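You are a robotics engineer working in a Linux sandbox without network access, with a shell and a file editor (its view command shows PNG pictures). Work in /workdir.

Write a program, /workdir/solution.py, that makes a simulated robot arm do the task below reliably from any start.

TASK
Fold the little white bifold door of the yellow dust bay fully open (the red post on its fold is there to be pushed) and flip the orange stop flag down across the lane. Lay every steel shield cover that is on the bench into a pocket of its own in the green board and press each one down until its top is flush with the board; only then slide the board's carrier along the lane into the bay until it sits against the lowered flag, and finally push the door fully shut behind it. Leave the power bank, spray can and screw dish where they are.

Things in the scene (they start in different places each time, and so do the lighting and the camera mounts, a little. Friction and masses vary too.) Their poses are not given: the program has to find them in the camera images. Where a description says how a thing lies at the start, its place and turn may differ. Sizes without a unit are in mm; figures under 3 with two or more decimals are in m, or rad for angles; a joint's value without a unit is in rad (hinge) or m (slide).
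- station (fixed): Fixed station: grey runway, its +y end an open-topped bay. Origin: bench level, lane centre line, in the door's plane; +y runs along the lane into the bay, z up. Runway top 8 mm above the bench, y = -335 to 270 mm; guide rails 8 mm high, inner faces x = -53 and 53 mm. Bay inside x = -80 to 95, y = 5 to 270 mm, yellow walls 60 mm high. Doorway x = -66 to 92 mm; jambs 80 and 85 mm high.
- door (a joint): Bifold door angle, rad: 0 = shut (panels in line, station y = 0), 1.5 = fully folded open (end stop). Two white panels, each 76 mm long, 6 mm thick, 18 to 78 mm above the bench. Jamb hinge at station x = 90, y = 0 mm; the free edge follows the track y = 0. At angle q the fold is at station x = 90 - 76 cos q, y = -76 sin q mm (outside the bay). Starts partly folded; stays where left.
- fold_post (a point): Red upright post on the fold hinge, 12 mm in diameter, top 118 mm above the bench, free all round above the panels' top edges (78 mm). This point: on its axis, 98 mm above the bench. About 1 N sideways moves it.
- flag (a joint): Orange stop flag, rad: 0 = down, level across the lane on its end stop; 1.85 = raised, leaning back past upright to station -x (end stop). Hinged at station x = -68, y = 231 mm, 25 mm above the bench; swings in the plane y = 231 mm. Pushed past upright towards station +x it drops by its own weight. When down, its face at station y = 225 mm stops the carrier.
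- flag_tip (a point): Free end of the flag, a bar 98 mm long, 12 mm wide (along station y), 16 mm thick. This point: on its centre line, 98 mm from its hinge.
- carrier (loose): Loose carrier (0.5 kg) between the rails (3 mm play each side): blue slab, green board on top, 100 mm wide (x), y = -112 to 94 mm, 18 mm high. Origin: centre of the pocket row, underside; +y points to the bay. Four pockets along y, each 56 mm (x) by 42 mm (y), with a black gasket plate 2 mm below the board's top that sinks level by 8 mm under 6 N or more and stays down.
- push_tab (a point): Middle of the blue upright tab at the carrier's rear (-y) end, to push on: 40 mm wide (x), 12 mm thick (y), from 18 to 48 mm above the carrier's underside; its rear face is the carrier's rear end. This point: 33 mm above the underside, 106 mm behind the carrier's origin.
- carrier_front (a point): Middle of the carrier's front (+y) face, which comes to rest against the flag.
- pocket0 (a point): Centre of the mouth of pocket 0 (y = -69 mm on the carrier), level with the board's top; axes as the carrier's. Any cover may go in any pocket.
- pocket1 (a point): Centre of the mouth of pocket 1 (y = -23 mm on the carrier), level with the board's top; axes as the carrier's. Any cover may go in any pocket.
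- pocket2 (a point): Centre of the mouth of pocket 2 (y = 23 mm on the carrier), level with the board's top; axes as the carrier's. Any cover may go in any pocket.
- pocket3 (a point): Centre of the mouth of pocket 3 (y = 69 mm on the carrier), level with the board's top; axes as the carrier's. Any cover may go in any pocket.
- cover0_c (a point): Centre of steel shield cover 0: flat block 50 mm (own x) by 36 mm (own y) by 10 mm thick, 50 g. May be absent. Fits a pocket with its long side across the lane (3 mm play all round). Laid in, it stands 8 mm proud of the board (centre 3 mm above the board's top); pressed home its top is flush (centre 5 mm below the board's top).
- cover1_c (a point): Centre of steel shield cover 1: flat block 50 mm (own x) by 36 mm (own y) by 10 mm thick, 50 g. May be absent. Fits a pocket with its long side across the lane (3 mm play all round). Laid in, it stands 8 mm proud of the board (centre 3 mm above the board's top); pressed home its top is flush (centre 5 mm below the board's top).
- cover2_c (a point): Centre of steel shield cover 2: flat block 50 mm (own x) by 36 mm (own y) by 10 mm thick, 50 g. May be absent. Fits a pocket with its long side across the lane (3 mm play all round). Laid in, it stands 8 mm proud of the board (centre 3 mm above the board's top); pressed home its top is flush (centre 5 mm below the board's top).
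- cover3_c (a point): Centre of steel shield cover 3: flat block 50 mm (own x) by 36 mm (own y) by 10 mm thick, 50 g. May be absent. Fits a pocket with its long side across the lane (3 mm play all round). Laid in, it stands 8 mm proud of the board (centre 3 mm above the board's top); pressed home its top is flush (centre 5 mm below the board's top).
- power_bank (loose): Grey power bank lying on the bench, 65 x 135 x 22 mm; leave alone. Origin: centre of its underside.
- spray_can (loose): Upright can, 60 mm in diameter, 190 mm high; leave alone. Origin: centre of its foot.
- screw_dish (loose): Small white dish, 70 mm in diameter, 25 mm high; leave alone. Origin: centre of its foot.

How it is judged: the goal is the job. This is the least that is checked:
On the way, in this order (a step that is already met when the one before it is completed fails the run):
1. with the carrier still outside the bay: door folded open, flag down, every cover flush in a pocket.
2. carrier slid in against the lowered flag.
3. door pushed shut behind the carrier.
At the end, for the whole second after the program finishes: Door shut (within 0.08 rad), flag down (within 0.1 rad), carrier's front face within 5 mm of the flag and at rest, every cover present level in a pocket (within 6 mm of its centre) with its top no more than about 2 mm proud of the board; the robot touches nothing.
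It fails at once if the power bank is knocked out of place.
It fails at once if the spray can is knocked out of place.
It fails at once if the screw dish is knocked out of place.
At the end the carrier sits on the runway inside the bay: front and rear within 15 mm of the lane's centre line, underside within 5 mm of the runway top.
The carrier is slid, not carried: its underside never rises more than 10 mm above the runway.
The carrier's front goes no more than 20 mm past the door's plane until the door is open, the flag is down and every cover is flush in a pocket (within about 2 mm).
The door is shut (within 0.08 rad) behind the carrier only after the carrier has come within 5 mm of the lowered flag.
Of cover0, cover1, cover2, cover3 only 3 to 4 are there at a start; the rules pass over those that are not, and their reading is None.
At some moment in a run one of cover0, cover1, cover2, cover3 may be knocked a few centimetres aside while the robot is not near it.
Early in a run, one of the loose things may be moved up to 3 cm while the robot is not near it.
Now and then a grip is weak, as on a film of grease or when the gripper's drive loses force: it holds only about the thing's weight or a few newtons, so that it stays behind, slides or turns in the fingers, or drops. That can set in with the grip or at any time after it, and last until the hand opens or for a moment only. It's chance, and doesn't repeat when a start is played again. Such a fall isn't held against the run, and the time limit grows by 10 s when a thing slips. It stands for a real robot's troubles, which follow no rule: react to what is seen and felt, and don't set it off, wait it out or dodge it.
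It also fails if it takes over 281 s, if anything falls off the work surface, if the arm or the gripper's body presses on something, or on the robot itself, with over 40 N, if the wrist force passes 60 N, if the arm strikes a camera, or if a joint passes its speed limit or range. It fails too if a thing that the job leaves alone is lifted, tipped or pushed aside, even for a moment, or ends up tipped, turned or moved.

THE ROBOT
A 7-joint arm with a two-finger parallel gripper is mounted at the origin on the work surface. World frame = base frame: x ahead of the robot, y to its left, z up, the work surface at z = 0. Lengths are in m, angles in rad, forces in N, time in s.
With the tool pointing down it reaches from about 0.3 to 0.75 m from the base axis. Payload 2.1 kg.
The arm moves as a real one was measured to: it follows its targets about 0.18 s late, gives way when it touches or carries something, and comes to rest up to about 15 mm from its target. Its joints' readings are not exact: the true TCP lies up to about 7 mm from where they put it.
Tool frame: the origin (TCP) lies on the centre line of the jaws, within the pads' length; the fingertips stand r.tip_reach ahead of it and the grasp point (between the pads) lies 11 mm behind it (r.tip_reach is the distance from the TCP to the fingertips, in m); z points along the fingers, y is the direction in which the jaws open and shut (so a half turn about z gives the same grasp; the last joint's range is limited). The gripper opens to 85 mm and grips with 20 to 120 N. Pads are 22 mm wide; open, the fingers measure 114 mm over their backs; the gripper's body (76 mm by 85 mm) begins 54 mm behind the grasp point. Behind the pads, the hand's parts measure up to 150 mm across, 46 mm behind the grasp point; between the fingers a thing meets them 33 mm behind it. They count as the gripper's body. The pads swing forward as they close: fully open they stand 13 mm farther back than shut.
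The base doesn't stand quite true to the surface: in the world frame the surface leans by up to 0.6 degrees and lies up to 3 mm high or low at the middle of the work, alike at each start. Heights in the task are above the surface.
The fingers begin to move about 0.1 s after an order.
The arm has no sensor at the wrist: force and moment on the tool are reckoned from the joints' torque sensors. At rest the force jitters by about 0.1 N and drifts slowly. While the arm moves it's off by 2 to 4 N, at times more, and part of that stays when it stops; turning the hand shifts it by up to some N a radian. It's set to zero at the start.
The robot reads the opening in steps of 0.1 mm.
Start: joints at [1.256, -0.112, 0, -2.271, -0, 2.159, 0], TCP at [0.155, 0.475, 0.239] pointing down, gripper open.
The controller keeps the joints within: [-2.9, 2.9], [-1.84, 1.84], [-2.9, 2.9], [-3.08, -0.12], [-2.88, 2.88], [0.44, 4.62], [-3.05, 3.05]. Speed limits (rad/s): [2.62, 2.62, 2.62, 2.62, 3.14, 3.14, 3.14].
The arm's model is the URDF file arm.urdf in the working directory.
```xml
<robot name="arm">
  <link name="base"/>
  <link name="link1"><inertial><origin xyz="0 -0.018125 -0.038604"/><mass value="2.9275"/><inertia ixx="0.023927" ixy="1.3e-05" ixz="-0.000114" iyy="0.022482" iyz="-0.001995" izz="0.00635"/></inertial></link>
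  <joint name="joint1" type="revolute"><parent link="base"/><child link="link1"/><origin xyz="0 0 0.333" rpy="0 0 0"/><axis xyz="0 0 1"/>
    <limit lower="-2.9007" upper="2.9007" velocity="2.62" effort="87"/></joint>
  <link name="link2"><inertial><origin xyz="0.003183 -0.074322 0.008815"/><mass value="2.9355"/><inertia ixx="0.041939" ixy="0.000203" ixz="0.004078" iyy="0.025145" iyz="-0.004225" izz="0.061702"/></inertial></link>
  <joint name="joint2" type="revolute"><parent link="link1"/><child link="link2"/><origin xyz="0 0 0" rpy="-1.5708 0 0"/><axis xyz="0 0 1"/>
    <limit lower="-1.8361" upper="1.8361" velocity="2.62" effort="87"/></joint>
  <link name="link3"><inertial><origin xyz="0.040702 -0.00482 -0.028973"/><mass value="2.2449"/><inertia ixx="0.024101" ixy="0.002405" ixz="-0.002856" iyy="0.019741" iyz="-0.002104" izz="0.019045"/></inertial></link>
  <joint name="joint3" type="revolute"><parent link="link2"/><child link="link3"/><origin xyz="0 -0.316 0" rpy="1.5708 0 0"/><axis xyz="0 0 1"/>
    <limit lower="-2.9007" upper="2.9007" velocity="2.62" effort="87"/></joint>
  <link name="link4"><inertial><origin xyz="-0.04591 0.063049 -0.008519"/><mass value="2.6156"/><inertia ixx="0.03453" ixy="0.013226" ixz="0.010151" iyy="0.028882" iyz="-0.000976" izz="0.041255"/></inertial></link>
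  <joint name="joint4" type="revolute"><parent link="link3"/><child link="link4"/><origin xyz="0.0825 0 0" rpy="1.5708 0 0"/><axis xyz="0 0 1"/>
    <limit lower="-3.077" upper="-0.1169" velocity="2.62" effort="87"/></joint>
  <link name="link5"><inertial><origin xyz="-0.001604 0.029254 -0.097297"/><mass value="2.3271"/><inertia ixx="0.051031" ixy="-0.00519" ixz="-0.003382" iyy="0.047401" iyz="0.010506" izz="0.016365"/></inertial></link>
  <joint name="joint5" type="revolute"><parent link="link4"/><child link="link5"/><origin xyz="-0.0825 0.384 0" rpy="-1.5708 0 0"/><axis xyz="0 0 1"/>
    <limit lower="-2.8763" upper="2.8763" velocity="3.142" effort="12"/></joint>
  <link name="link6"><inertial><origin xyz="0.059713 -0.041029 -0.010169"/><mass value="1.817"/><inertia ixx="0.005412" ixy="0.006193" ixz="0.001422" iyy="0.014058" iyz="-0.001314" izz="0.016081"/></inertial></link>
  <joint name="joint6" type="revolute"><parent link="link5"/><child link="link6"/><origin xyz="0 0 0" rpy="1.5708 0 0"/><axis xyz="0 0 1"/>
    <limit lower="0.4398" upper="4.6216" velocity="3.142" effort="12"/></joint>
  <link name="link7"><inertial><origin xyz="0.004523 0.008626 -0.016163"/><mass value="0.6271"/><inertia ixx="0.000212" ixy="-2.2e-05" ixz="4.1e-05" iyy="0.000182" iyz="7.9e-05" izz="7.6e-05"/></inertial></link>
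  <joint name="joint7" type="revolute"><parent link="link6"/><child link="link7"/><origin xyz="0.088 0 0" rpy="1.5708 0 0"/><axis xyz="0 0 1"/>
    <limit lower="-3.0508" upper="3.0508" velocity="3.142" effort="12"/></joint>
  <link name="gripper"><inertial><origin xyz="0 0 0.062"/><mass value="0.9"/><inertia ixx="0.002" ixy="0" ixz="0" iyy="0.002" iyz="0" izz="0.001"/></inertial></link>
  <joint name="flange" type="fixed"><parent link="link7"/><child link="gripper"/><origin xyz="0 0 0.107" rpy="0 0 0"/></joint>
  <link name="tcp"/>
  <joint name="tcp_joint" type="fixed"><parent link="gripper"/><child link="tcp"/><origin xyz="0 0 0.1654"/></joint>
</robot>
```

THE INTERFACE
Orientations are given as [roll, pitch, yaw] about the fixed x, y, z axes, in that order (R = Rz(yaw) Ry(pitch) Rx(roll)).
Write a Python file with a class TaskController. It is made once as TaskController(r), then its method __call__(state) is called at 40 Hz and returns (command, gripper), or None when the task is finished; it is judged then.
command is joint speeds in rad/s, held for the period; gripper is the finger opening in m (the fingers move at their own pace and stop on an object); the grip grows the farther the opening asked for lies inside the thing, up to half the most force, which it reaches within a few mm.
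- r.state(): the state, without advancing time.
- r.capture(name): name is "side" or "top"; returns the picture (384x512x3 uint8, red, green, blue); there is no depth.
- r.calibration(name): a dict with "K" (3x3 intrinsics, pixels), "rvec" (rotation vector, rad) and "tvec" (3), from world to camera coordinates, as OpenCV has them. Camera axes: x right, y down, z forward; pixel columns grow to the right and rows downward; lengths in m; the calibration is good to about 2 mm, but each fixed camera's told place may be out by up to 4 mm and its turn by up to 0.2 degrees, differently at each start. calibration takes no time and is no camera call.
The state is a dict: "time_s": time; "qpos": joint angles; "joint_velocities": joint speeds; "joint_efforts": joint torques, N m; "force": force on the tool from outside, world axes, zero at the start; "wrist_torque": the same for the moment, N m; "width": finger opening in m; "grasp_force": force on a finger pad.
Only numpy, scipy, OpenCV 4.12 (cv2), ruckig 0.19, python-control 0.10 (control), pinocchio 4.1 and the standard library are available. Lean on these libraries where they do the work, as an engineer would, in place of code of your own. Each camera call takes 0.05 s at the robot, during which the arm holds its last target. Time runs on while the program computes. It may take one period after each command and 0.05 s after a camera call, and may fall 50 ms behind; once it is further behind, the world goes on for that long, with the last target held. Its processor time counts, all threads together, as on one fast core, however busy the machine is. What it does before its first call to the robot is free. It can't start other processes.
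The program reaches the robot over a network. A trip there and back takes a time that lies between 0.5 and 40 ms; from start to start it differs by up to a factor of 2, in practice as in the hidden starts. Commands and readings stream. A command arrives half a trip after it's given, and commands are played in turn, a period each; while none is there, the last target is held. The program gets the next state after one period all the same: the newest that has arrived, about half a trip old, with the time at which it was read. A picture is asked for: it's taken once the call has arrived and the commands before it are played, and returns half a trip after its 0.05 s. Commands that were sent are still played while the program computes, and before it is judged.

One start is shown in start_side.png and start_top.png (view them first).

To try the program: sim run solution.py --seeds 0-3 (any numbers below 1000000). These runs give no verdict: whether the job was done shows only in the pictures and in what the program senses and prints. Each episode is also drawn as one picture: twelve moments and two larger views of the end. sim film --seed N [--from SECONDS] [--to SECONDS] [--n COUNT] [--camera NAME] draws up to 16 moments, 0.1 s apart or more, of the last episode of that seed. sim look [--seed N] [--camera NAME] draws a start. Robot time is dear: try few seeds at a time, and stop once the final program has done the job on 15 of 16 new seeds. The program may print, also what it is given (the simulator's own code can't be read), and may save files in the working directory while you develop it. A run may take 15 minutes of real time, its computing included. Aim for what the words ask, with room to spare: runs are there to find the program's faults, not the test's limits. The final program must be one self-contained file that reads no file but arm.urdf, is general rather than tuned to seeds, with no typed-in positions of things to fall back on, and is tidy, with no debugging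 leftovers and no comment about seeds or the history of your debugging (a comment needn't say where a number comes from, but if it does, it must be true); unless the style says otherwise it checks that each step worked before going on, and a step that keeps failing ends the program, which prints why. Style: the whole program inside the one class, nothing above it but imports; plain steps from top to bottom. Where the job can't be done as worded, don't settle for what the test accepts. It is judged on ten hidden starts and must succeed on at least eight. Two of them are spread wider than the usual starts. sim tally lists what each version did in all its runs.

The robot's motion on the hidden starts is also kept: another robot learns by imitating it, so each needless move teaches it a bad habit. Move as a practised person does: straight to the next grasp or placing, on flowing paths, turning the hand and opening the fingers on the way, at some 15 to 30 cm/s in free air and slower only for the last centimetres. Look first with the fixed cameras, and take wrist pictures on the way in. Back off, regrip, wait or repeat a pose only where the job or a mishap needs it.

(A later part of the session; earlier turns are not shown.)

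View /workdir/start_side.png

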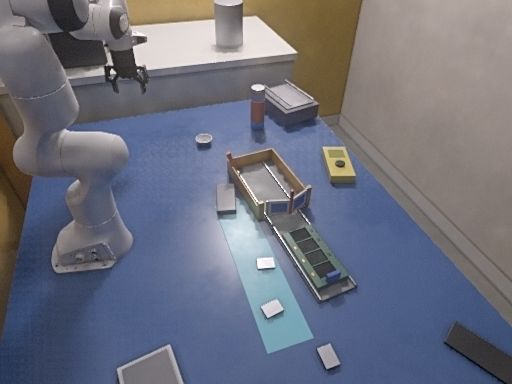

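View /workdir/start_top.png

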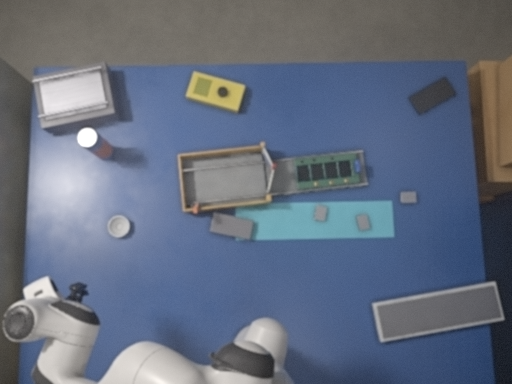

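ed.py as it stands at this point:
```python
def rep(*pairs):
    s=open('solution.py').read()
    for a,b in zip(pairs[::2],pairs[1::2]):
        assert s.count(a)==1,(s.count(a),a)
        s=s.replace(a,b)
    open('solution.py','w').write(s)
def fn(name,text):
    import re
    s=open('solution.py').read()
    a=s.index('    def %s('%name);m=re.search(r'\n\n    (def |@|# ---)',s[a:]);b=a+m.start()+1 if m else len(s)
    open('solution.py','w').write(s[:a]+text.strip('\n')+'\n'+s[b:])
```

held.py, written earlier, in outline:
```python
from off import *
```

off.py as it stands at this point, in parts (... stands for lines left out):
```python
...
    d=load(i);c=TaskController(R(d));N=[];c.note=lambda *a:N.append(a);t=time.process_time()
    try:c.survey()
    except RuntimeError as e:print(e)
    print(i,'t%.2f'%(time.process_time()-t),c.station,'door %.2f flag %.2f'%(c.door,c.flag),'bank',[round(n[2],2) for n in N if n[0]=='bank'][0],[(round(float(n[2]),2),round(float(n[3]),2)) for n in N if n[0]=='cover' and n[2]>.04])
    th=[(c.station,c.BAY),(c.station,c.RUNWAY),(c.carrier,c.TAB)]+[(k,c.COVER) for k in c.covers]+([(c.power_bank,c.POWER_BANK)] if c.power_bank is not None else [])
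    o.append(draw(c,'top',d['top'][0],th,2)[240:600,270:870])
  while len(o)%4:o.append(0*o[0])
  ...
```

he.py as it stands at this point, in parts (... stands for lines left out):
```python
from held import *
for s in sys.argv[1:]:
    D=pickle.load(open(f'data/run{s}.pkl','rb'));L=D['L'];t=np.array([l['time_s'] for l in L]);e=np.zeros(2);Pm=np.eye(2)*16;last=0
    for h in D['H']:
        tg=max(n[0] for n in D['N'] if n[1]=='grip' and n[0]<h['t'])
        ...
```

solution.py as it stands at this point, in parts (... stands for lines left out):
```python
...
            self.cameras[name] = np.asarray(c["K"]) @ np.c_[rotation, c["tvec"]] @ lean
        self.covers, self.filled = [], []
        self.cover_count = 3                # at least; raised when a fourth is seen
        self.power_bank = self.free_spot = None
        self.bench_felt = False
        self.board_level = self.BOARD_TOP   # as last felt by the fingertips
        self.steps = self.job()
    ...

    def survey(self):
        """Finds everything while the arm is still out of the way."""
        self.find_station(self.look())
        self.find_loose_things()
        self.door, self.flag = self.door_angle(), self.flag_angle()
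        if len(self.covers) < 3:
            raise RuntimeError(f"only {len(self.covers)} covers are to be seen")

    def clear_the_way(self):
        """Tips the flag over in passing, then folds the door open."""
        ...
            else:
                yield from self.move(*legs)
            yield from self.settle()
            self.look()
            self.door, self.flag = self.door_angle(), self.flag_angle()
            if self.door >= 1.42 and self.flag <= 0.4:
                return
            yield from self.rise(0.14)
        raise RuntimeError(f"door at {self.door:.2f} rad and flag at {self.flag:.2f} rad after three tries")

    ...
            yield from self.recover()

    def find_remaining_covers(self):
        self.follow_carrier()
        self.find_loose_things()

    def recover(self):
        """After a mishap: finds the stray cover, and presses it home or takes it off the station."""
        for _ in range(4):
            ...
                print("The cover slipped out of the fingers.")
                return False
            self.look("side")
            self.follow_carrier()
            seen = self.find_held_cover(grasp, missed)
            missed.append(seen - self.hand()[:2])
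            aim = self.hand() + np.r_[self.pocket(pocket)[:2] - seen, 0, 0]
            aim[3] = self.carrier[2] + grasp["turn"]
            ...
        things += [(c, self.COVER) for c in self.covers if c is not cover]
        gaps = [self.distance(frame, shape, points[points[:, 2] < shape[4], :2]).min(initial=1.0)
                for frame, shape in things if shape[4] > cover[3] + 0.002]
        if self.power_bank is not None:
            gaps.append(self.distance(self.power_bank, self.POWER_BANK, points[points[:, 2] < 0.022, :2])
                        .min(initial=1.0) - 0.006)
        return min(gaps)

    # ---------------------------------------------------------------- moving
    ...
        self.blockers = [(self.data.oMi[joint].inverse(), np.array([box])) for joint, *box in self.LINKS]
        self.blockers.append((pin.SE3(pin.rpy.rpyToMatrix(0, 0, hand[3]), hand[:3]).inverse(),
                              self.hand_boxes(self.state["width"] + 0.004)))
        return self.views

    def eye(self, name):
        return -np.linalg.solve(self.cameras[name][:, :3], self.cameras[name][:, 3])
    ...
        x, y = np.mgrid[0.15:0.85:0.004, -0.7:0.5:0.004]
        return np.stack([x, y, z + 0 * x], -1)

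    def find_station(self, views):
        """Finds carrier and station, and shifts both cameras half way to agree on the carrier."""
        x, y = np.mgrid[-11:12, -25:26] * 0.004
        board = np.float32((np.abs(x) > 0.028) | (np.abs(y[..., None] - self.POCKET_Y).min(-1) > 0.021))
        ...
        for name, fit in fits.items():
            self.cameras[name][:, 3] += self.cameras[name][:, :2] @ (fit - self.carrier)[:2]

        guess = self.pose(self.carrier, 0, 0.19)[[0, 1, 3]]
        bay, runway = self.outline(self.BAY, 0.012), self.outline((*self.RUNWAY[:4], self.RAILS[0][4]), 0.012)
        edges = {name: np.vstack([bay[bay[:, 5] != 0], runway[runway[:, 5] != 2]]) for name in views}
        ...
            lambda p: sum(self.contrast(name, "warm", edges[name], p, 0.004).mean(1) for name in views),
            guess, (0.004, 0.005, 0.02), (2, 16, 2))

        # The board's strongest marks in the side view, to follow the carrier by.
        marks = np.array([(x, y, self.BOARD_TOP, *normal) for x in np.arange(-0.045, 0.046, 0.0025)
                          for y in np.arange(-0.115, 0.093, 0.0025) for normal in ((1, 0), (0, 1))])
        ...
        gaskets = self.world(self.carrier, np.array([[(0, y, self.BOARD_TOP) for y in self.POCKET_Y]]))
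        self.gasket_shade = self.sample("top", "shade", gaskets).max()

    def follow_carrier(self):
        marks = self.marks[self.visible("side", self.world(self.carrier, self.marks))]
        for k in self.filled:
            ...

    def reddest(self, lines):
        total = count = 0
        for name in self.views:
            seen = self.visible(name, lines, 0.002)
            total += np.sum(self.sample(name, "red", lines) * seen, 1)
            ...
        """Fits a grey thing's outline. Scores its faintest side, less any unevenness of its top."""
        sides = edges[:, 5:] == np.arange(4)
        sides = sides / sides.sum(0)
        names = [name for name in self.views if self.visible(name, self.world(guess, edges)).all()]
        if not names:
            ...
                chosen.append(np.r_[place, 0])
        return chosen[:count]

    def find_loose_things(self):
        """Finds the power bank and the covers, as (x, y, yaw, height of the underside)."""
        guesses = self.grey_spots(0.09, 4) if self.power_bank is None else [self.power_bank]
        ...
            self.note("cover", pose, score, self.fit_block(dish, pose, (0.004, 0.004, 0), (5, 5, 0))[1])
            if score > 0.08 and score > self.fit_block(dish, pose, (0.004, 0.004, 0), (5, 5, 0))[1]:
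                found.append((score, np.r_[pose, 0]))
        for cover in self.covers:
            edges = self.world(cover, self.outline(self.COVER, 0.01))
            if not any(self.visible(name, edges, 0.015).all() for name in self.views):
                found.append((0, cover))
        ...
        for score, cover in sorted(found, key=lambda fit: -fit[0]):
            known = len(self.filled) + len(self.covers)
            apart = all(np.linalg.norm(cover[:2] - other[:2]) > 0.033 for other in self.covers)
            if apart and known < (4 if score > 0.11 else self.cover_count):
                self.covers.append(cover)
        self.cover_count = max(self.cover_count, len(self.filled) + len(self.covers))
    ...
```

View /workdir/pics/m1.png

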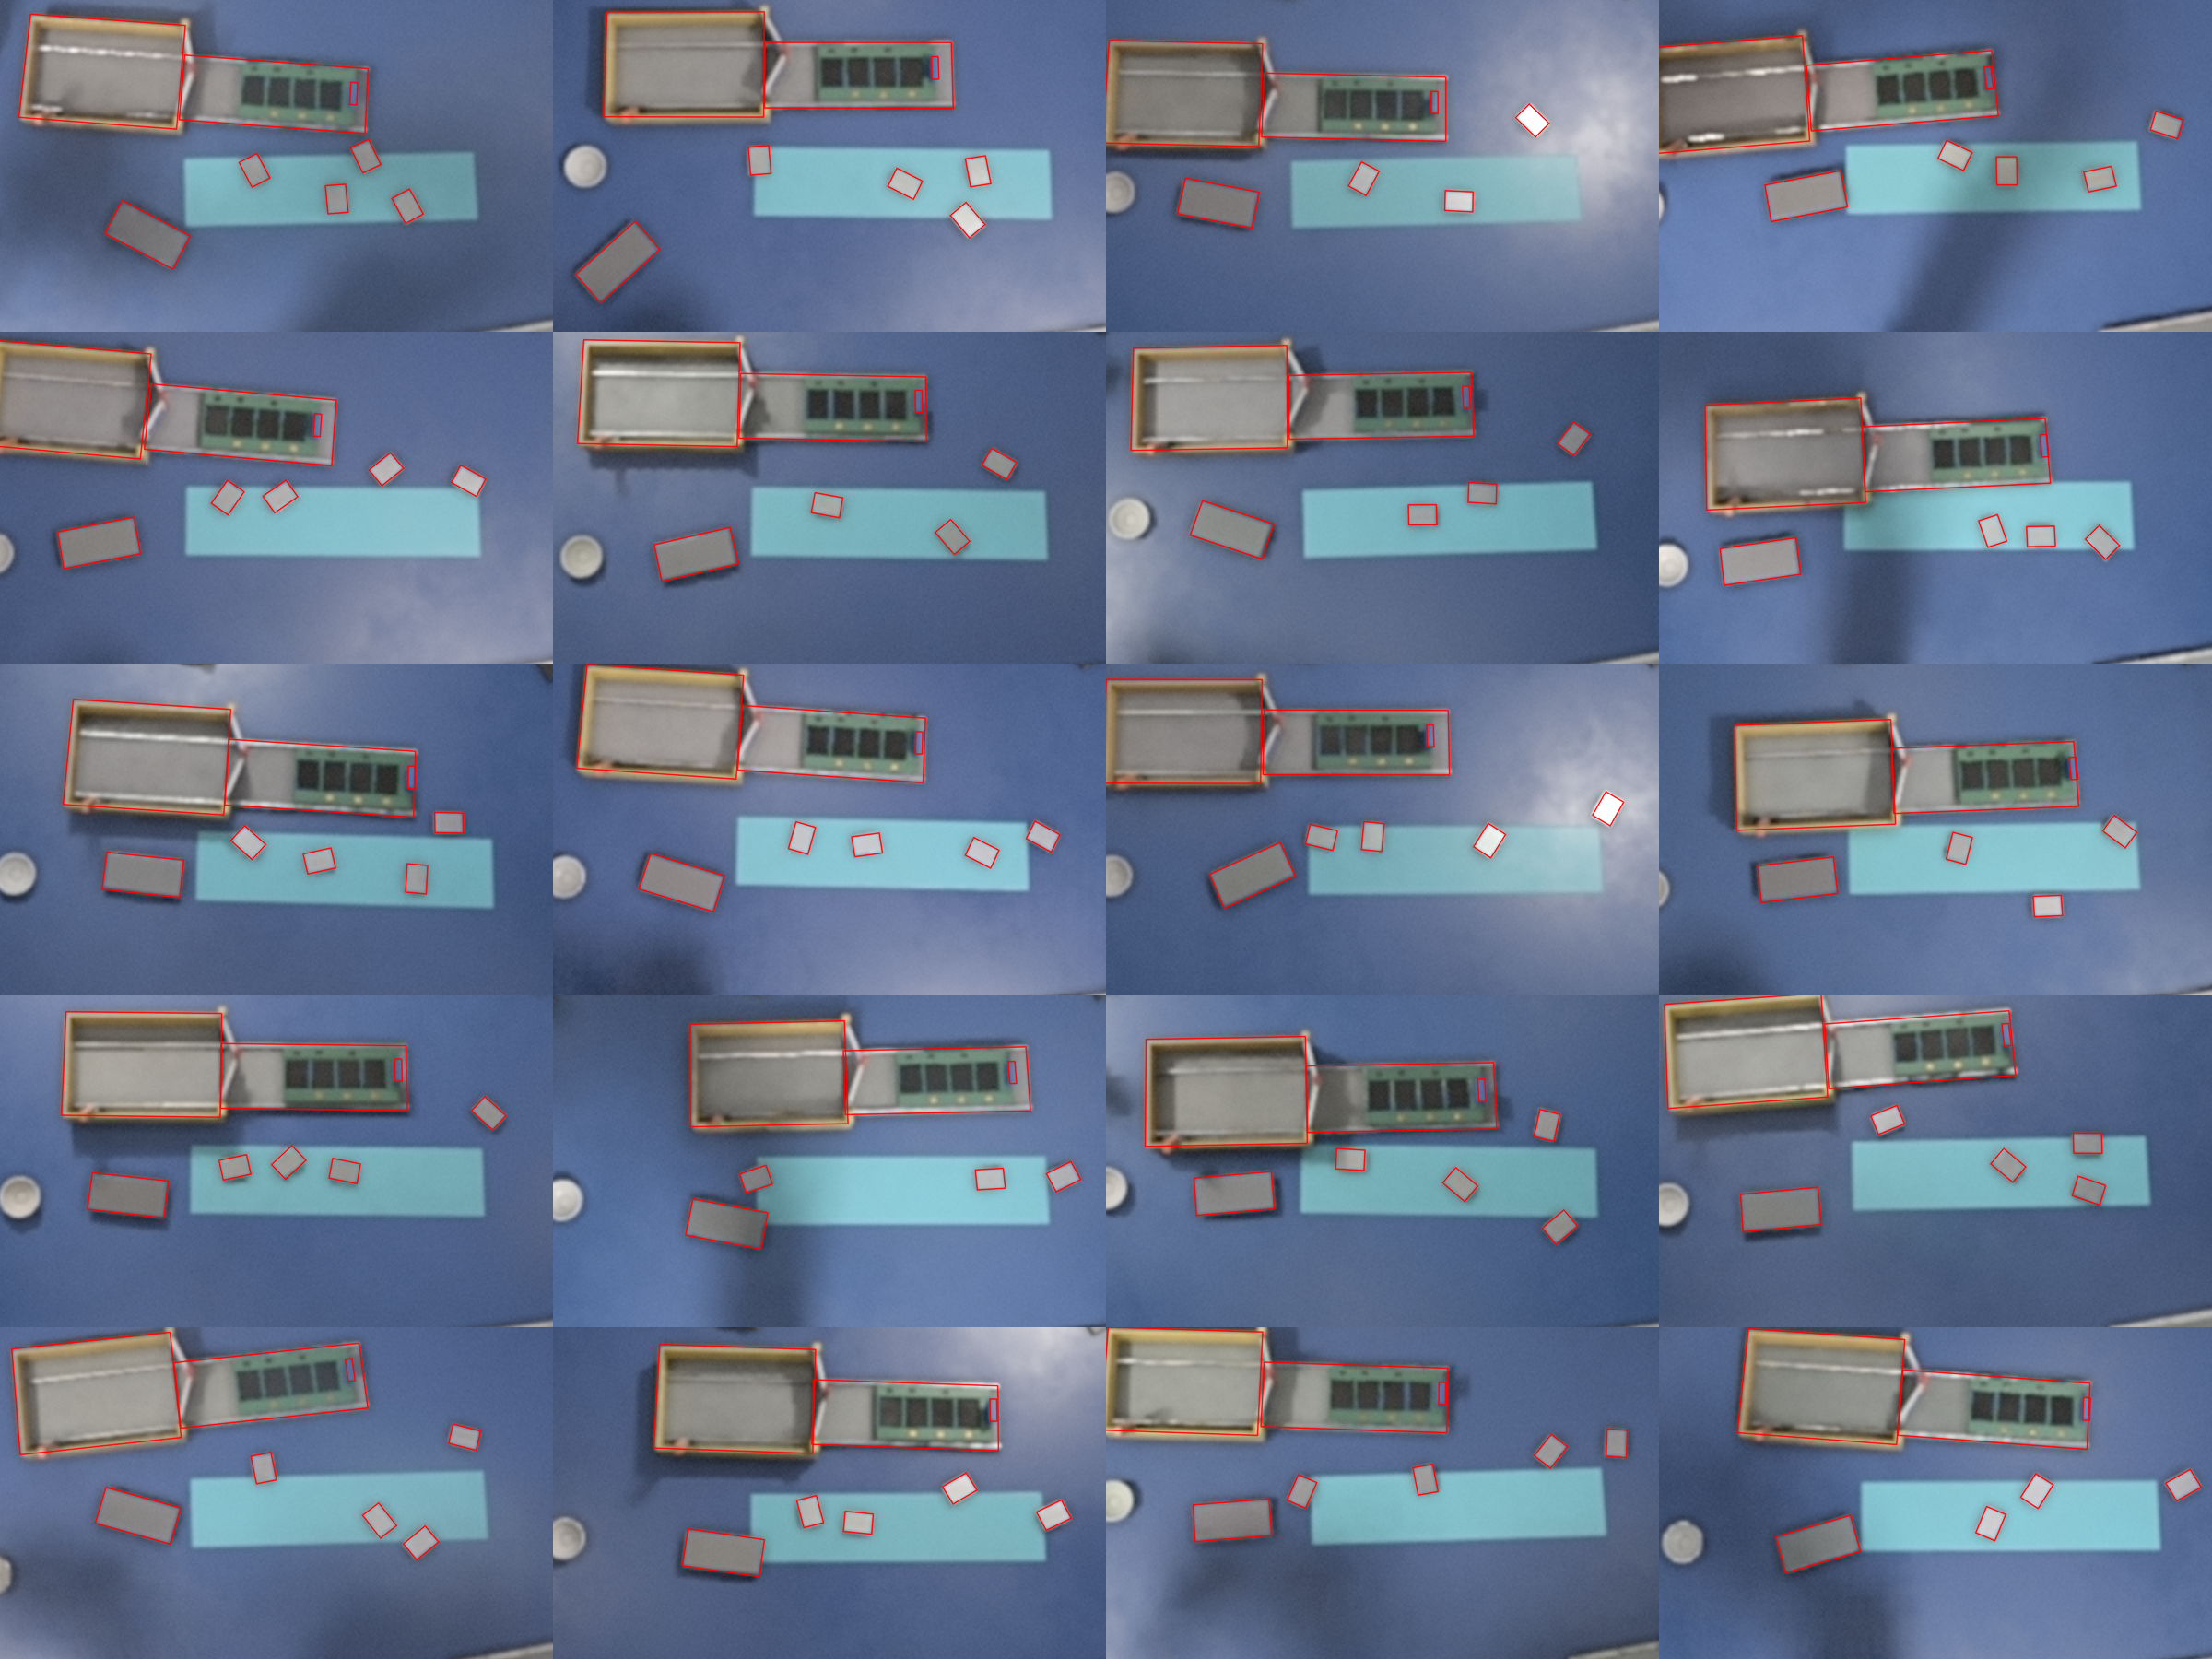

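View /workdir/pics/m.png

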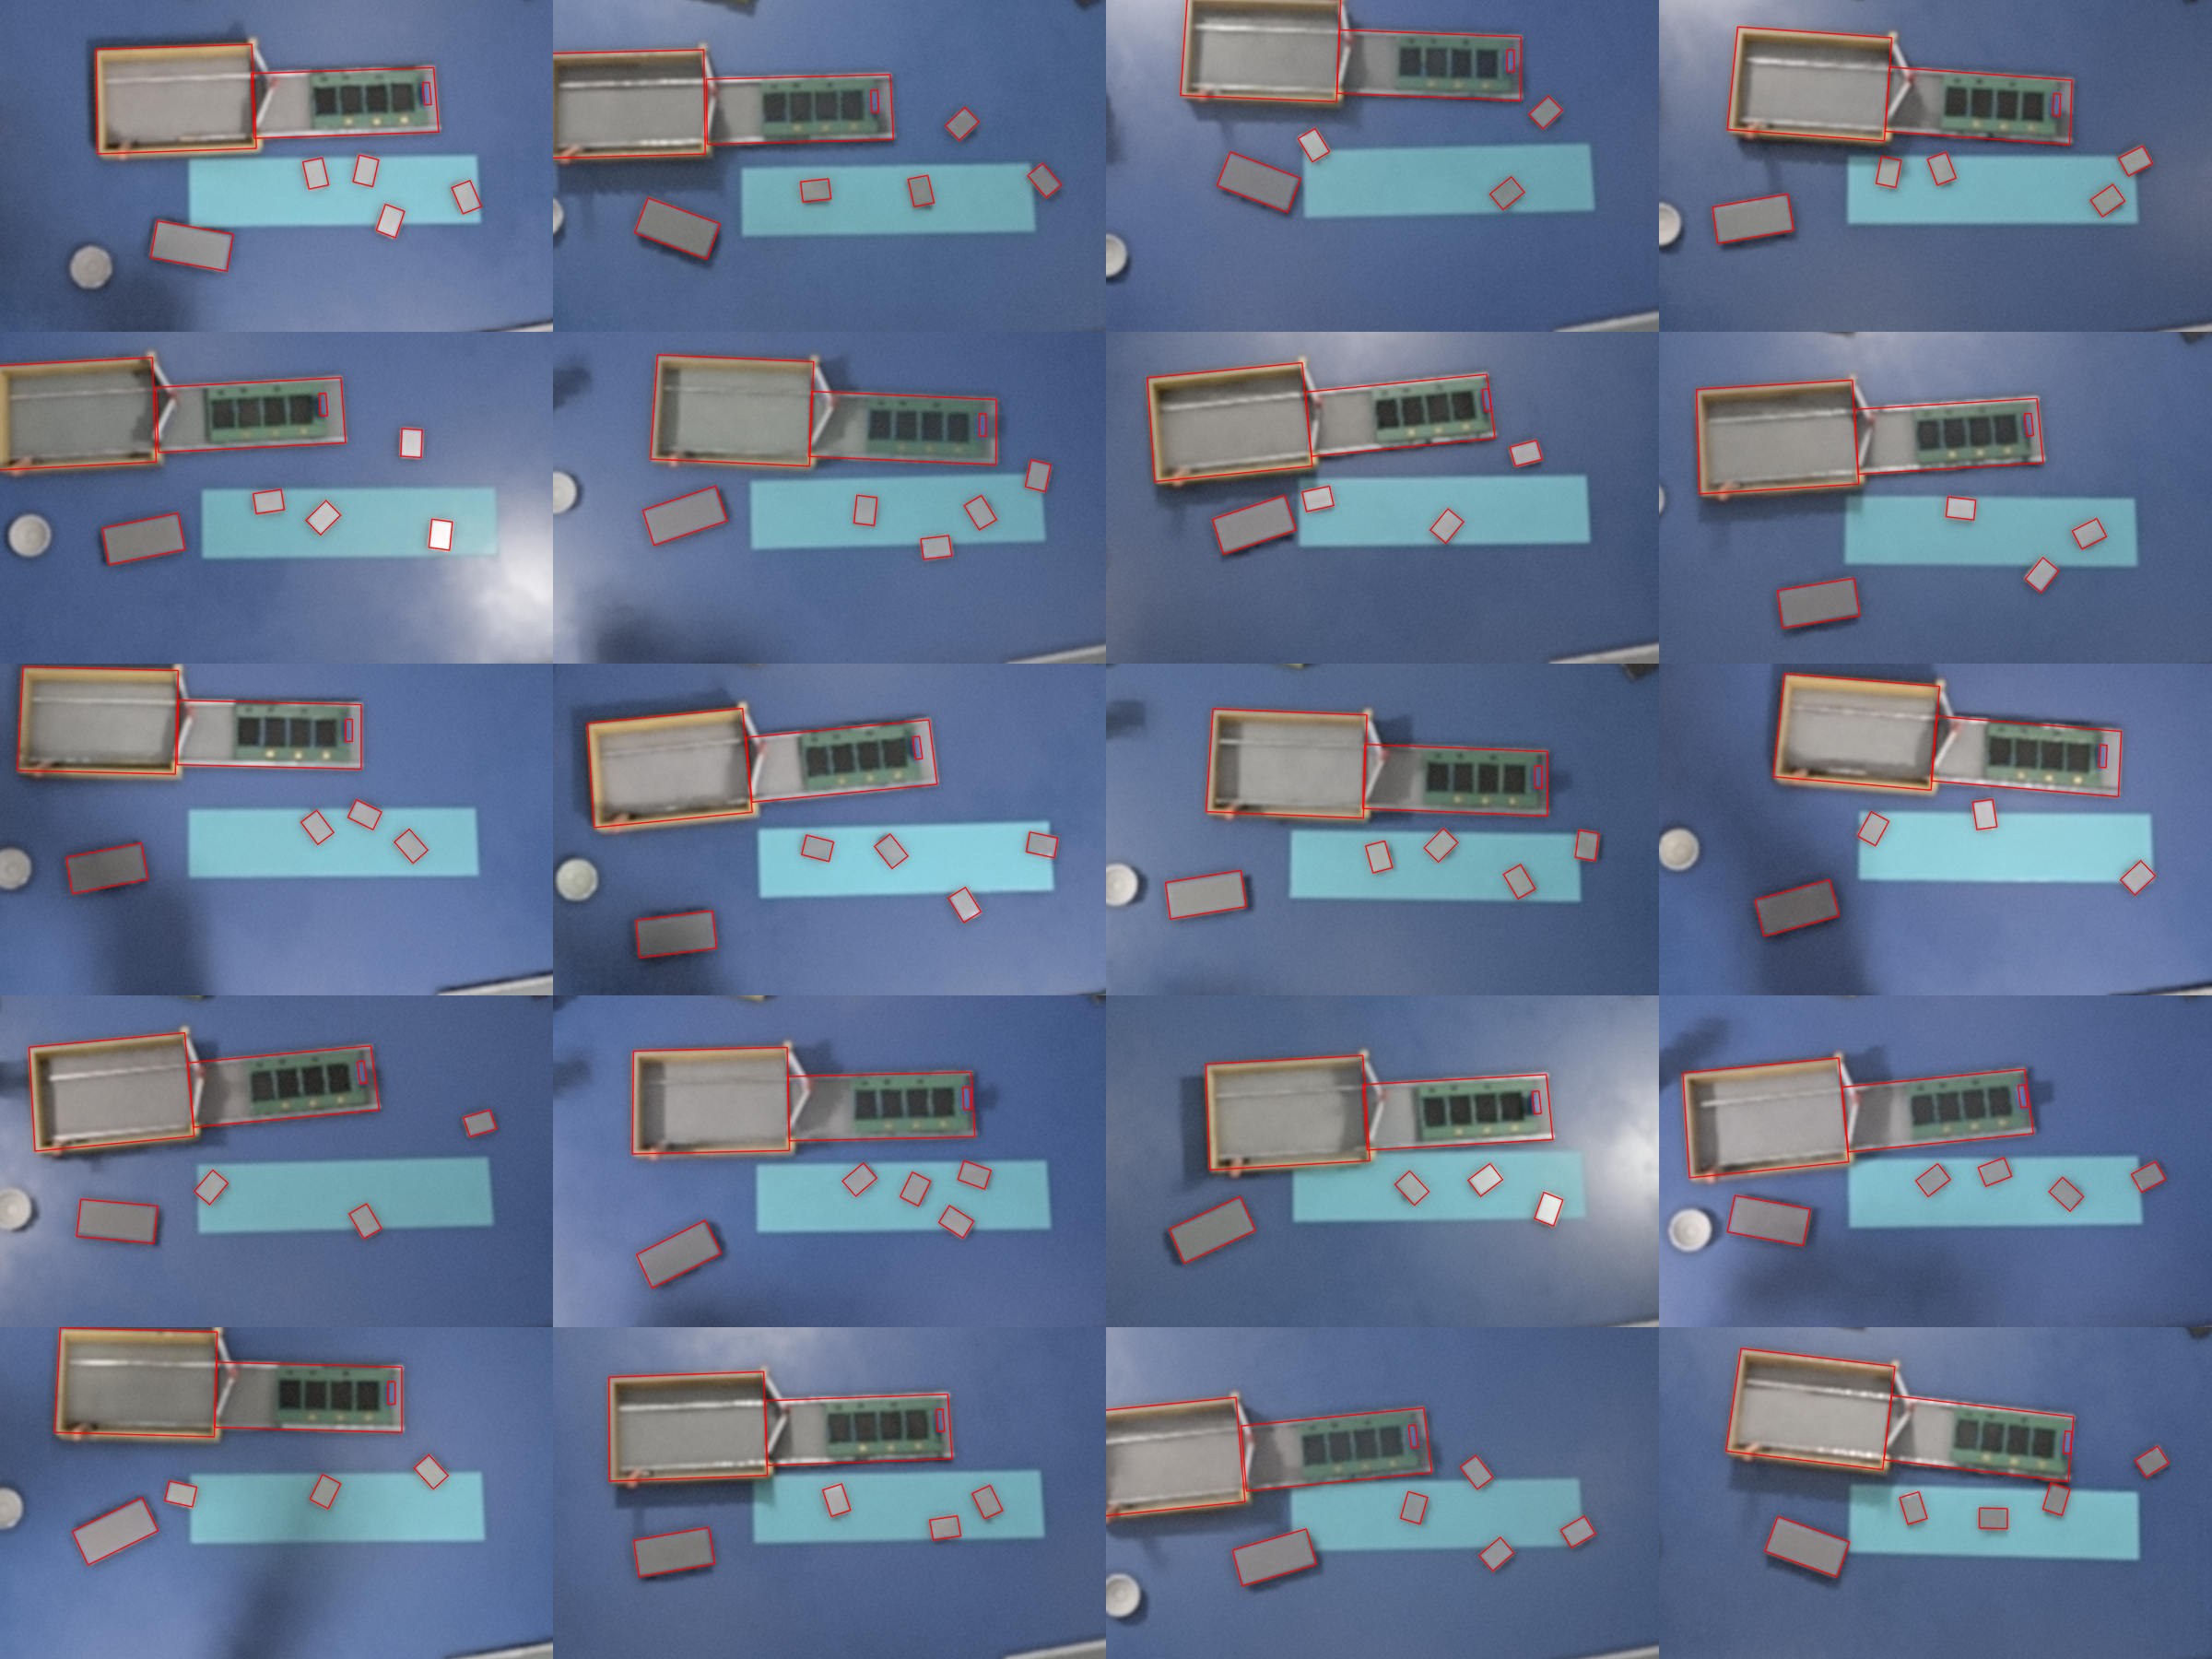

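```bash
cd /workdir; python - <<'E'
from ed import *
s=open('solution.py').read()
a=s.index('    def find_loose_things');b=s.index('        for cover in self.covers:\n            edges')
s=s[:a]+'''    def find_bystanders(self):
        """Finds the power bank and the dish: they are grey too, and the fingers must keep off them."""
        rim = np.array([(0.034 * np.cos(a), 0.034 * np.sin(a), 0.025, -np.cos(a), -np.sin(a), k // 6)
                        for k, a in enumerate(np.arange(24) * np.pi / 12)])
        for shape, edges, size, steps, counts in (
                (self.POWER_BANK, self.outline(self.POWER_BANK, 0.014), 0.09, (0.009, 0.009, 0.2), (4, 4, 8)),
                (self.DISH, rim, 0.07, (0.005, 0.005, 0), (7, 7, 0))):
            guesses = [self.bystanders[shape]] if shape in self.bystanders else self.grey_spots(size, 6)
            pose, score = max((self.fit_block(edges, guess, steps, counts) for guess in guesses),
                              key=lambda fit: fit[1], default=(None, 0))
            self.note("bank" if size > 0.08 else "dish", pose, score)
            if score > (0.04 if shape == self.POWER_BANK else 0.15):
                self.bystanders[shape] = pose

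    def find_covers(self):
        """Finds the covers on the bench, as (x, y, yaw, height of the underside); keeps those now hidden."""
        found = []
        for guess in self.grey_spots(0.04, 10):
            if all(self.distance(pose, shape, guess[:2]) > 0.005 for shape, pose in self.bystanders.items()):
                pose, score = self.fit_block(self.outline(self.COVER, 0.006), guess, (0.004, 0.004, 0.26), (3, 3, 6))
                self.note("cover", pose, score, 0)
                if score > 0.08:
                    found.append((score, np.r_[pose, 0]))
'''+s[b:]
open('solution.py','w').write(s)
rep('score > 0.11 else','score > 0.135 else',
'''        self.find_station(self.look())
        self.find_loose_things()
''','''        self.look()
        self.find_carrier()
        self.find_station()
        self.find_bystanders()
        self.find_covers()
''','''        self.follow_carrier()
        self.find_loose_things()
''','''        self.follow_carrier()
        self.find_bystanders()
        self.find_covers()
''','''        self.power_bank = self.free_spot = None
''','''        self.bystanders = {}                # shape: pose
        self.free_spot = None
''','''        if self.power_bank is not None:
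            gaps.append(self.distance(self.power_bank, self.POWER_BANK, points[points[:, 2] < 0.022, :2])
                        .min(initial=1.0) - 0.006)
''','''        gaps += [self.distance(pose, shape, points[points[:, 2] < shape[4], :2]).min(initial=1.0) - 0.006
                 for shape, pose in self.bystanders.items()]
''','    RUNWAY =','    DISH = (-0.035, 0.035, -0.035, 0.035, 0.025)\n    RUNWAY =','        return self.views\n','',
'''    def find_station(self, views):
        """Finds carrier and station, and shifts both cameras half way to agree on the carrier."""''','''    def find_carrier(self):
        """Finds the carrier by its pockets, and shifts both cameras half way to agree on it."""''')
s=open('solution.py').read()
a=s.index('        guess = self.pose(self.carrier, 0, 0.19)');b=s.index("        # The board's strongest");c=s.index('    def follow_carrier')
s=s[:a]+s[b:c]+'''    def find_station(self):
        """Finds the station along the carrier's line, by its outline against the blue bench."""
'''+s[a:b].replace(' in views',' in self.views')+s[c:]
open('solution.py','w').write(s)
s=open('off.py').read()
s=s.replace("([(c.power_bank,c.POWER_BANK)] if c.power_bank is not None else [])","[(p,sh) for sh,p in c.bystanders.items()]").replace("'bank',[round","len(c.covers),'dish',[round(n[2],2) for n in N if n[0]=='dish'][0],'bank',[round")
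open('off.py','w').write(s)
E
(python off.py 0 20; python off.py 100 140) | sed 's/\[ *0\.[456][^]]*\] door.*flag//; s/, 0.0)/)/g' | cut -c1-110
python - <<'E'
from held import *
for s in (4,5,7,8,9):
    D=pickle.load(open(f'data/run{s}.pkl','rb'));p=D['pics'];d={'st':p[0][2],'side':[p[0][1]],'top':[p[1][1]],'side_cal':D['cal']['side'],'top_cal':D['cal']['top']}
    c=TaskController(R(d));c.survey();c0=c.carrier.copy();o=[]
    for j in (2,D['H'][0]['pic']):
      d['st']=p[j][2];d['side']=[p[j][1]];c.look('side');c.filled=[]
      for dy in(-.03,-.016,-.005,.003,.012,.023,.03):
        c.carrier=c.pose(c0,.002,dy,0,.015)[[0,1,3]];c.follow_carrier();o.append(np.linalg.norm((c.carrier-c0)[:2])*1e3)
    print(s,np.round(o,1))
E
```

```text
0 t0.81  1.90 4 dish 0.32 bank 0.25 [(0.4), (0.23), (0.27), (0.23)]
1 t0.86  1.85 4 dish 0.42 bank 0.25 [(0.55), (0.52), (0.22), (0.2)]
2 t0.82  1.90 4 dish 0.0 bank 0.23 [(0.32), (0.26), (0.3), (0.23)]
3 t0.75  1.85 4 dish 0.31 bank 0.31 [(0.4), (0.38), (0.33), (0.33)]
4 t0.77  1.85 3 dish 0.39 bank 0.25 [(0.43), (0.22), (0.22)]
5 t0.84  1.90 4 dish 0.28 bank 0.25 [(0.41), (0.21), (0.17), (0.16)]
6 t0.77  1.85 3 dish 0.38 bank 0.34 [(0.47), (0.23), (0.23)]
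7 t0.64  1.85 4 dish 0.37 bank 0.28 [(0.28), (0.27), (0.19), (0.27)]
8 t0.80  1.90 4 dish 0.31 bank 0.2 [(0.24), (0.25), (0.22), (0.22)]
9 t0.56  1.90 4 dish 0.21 bank 0.25 [(0.29), (0.22), (0.22), (0.43), (0.05)]
10 t0.51  1.85 4 dish 0.31 bank 0.2 [(0.3), (0.23), (0.16), (0.16)]
11 t0.53  1.90 4 dish 0.37 bank 0.23 [(0.48), (0.23), (0.21), (0.22)]
12 t0.57  1.90 3 dish 0.41 bank 0.25 [(0.49), (0.21), (0.29)]
13 t0.69  1.90 4 dish 0.14 bank 0.2 [(0.54), (0.42), (0.37), (0.3)]
14 t0.67  1.90 4 dish 0.37 bank 0.3 [(0.25), (0.42), (0.42), (0.3)]
15 t0.63  1.90 4 dish 0.34 bank 0.27 [(0.28), (0.31), (0.28), (0.35)]
16 t0.64  1.90 4 dish 0.43 bank 0.29 [(0.28), (0.36), (0.27), (0.24)]
17 t0.70  1.90 4 dish 0.29 bank 0.1 [(0.43), (0.24), (0.19), (0.19)]
18 t0.71  1.85 4 dish 0.37 bank 0.36 [(0.24), (0.21), (0.46), (0.4)]
19 t0.74  1.90 3 dish 0.43 bank 0.32 [(0.32), (0.28), (0.41)]
100 t0.71  1.85 4 dish 0.33 bank 0.25 [(0.21), (0.26), (0.22), (0.32)]
101 t0.68  1.90 4 dish 0.43 bank 0.33 [(0.28), (0.25), (0.23), (0.26)]
102 t0.69  1.85 3 dish 0.38 bank 0.25 [(0.36), (0.23), (0.25)]
103 t0.72  1.90 4 dish 0.33 bank 0.3 [(0.48), (0.27), (0.24), (0.26)]
104 t0.63  1.90 4 dish 0.45 bank 0.33 [(0.47), (0.37), (0.26), (0.25)]
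105 t0.56  1.90 3 dish 0.35 bank 0.3 [(0.38), (0.26), (0.2)]
106 t0.67  1.90 3 dish 0.21 bank 0.16 [(0.5), (0.27), (0.23)]
107 t0.65  1.90 3 dish 0.39 bank 0.37 [(0.27), (0.23), (0.22)]
108 t0.53  1.90 4 dish 0.41 bank 0.3 [(0.46), (0.28), (0.22), (0.28)]
109 t0.54  1.90 4 dish 0.47 bank 0.32 [(0.39), (0.24), (0.24), (0.24)]
110 t0.63  1.90 4 dish 0.44 bank 0.34 [(0.28), (0.34), (0.25), (0.27)]
111 t0.77  1.90 3 dish 0.36 bank 0.26 [(0.45), (0.27), (0.23)]
112 t0.60  1.85 4 dish 0.32 bank 0.27 [(0.45), (0.23), (0.19), (0.21)]
113 t0.74  1.85 3 dish 0.39 bank 0.24 [(0.37), (0.3), (0.24)]
114 t0.75  1.85 4 dish 0.28 bank 0.21 [(0.47), (0.51), (0.29), (0.28)]
115 t0.75  1.90 4 dish 0.4 bank 0.31 [(0.31), (0.4), (0.22), (0.18)]
116 t0.72  1.90 4 dish 0.31 bank 0.26 [(0.46), (0.24), (0.23), (0.28)]
117 t0.51  1.90 4 dish 0.32 bank 0.26 [(0.34), (0.37), (0.26), (0.24)]
118 t0.47  1.85 4 dish 0.29 bank 0.24 [(0.46), (0.47), (0.38), (0.25)]
119 t0.47  1.90 3 dish 0.52 bank 0.33 [(0.53), (0.24), (0.24)]
120 t0.47  1.90 4 dish 0.44 bank 0.24 [(0.24), (0.27), (0.25), (0.24)]
121 t0.47  1.90 4 dish 0.3 bank 0.28 [(0.42), (0.38), (0.22), (0.19)]
122 t0.59  1.90 3 dish 0.38 bank 0.22 [(0.35), (0.37), (0.25)]
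123 t0.50  1.90 4 dish 0.34 bank 0.3 [(0.34), (0.29), (0.22), (0.18)]
124 t0.80  1.90 4 dish 0.45 bank 0.31 [(0.44), (0.25), (0.26), (0.27)]
125 t0.74  1.90 4 dish 0.3 bank 0.23 [(0.34), (0.32), (0.28), (0.26)]
126 t0.56  1.90 3 dish 0.31 bank 0.35 [(0.46), (0.25), (0.32)]
127 t0.49  1.90 3 dish 0.33 bank 0.32 [(0.35), (0.23), (0.29)]
128 t0.48  1.90 3 dish 0.45 bank 0.25 [(0.23), (0.24), (0.23)]
129 t0.46  1.90 4 dish 0.39 bank 0.2 [(0.27), (0.23), (0.2), (0.2)]
130 t0.49  1.90 4 dish 0.14 bank 0.2 [(0.36), (0.31), (0.32), (0.31)]
131 t0.49  1.90 3 dish 0.42 bank 0.32 [(0.26), (0.27), (0.27)]
132 t0.50  1.90 3 dish 0.15 bank 0.17 [(0.47), (0.27), (0.3)]
133 t0.49  1.85 4 dish 0.07 bank 0.14 [(0.27), (0.27), (0.26), (0.25)]
134 t0.50  1.85 3 dish 0.34 bank 0.3 [(0.26), (0.24), (0.19)]
135 t0.50  1.90 4 dish 0.24 bank 0.29 [(0.22), (0.2), (0.2), (0.17)]
136 t0.50  1.90 3 dish 0.43 bank 0.36 [(0.29), (0.34), (0.23)]
137 t0.50  1.85 3 dish 0.15 bank 0.28 [(0.24), (0.25), (0.21)]
138 t0.51  1.85 4 dish 0.28 bank 0.27 [(0.38), (0.35), (0.29), (0.26)]
139 t0.51  1.85 4 dish 0.3 bank 0.36 [(0.45), (0.22), (0.19), (0.28)]
4 [0.  0.1 0.1 0.  0.1 0.  0.1 1.6 0.4 0.2 0.2 0.4 0.2 0.1]
5 [0.  0.1 0.1 0.  0.1 0.  0.1 0.2 0.3 0.2 0.3 0.2 0.2 0.2]
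7 [0.1 0.1 0.1 0.  0.2 0.2 0.1 1.  0.8 0.5 0.6 0.6 0.7 0.5]
8 [0.  0.1 0.1 0.  0.1 0.  0.1 1.4 1.  1.  0.8 0.7 0.4 0.1]
9 [0.1 0.1 0.1 0.  0.1 0.  0.1 0.2 0.2 0.2 0.  0.1 0.  0.1]
```

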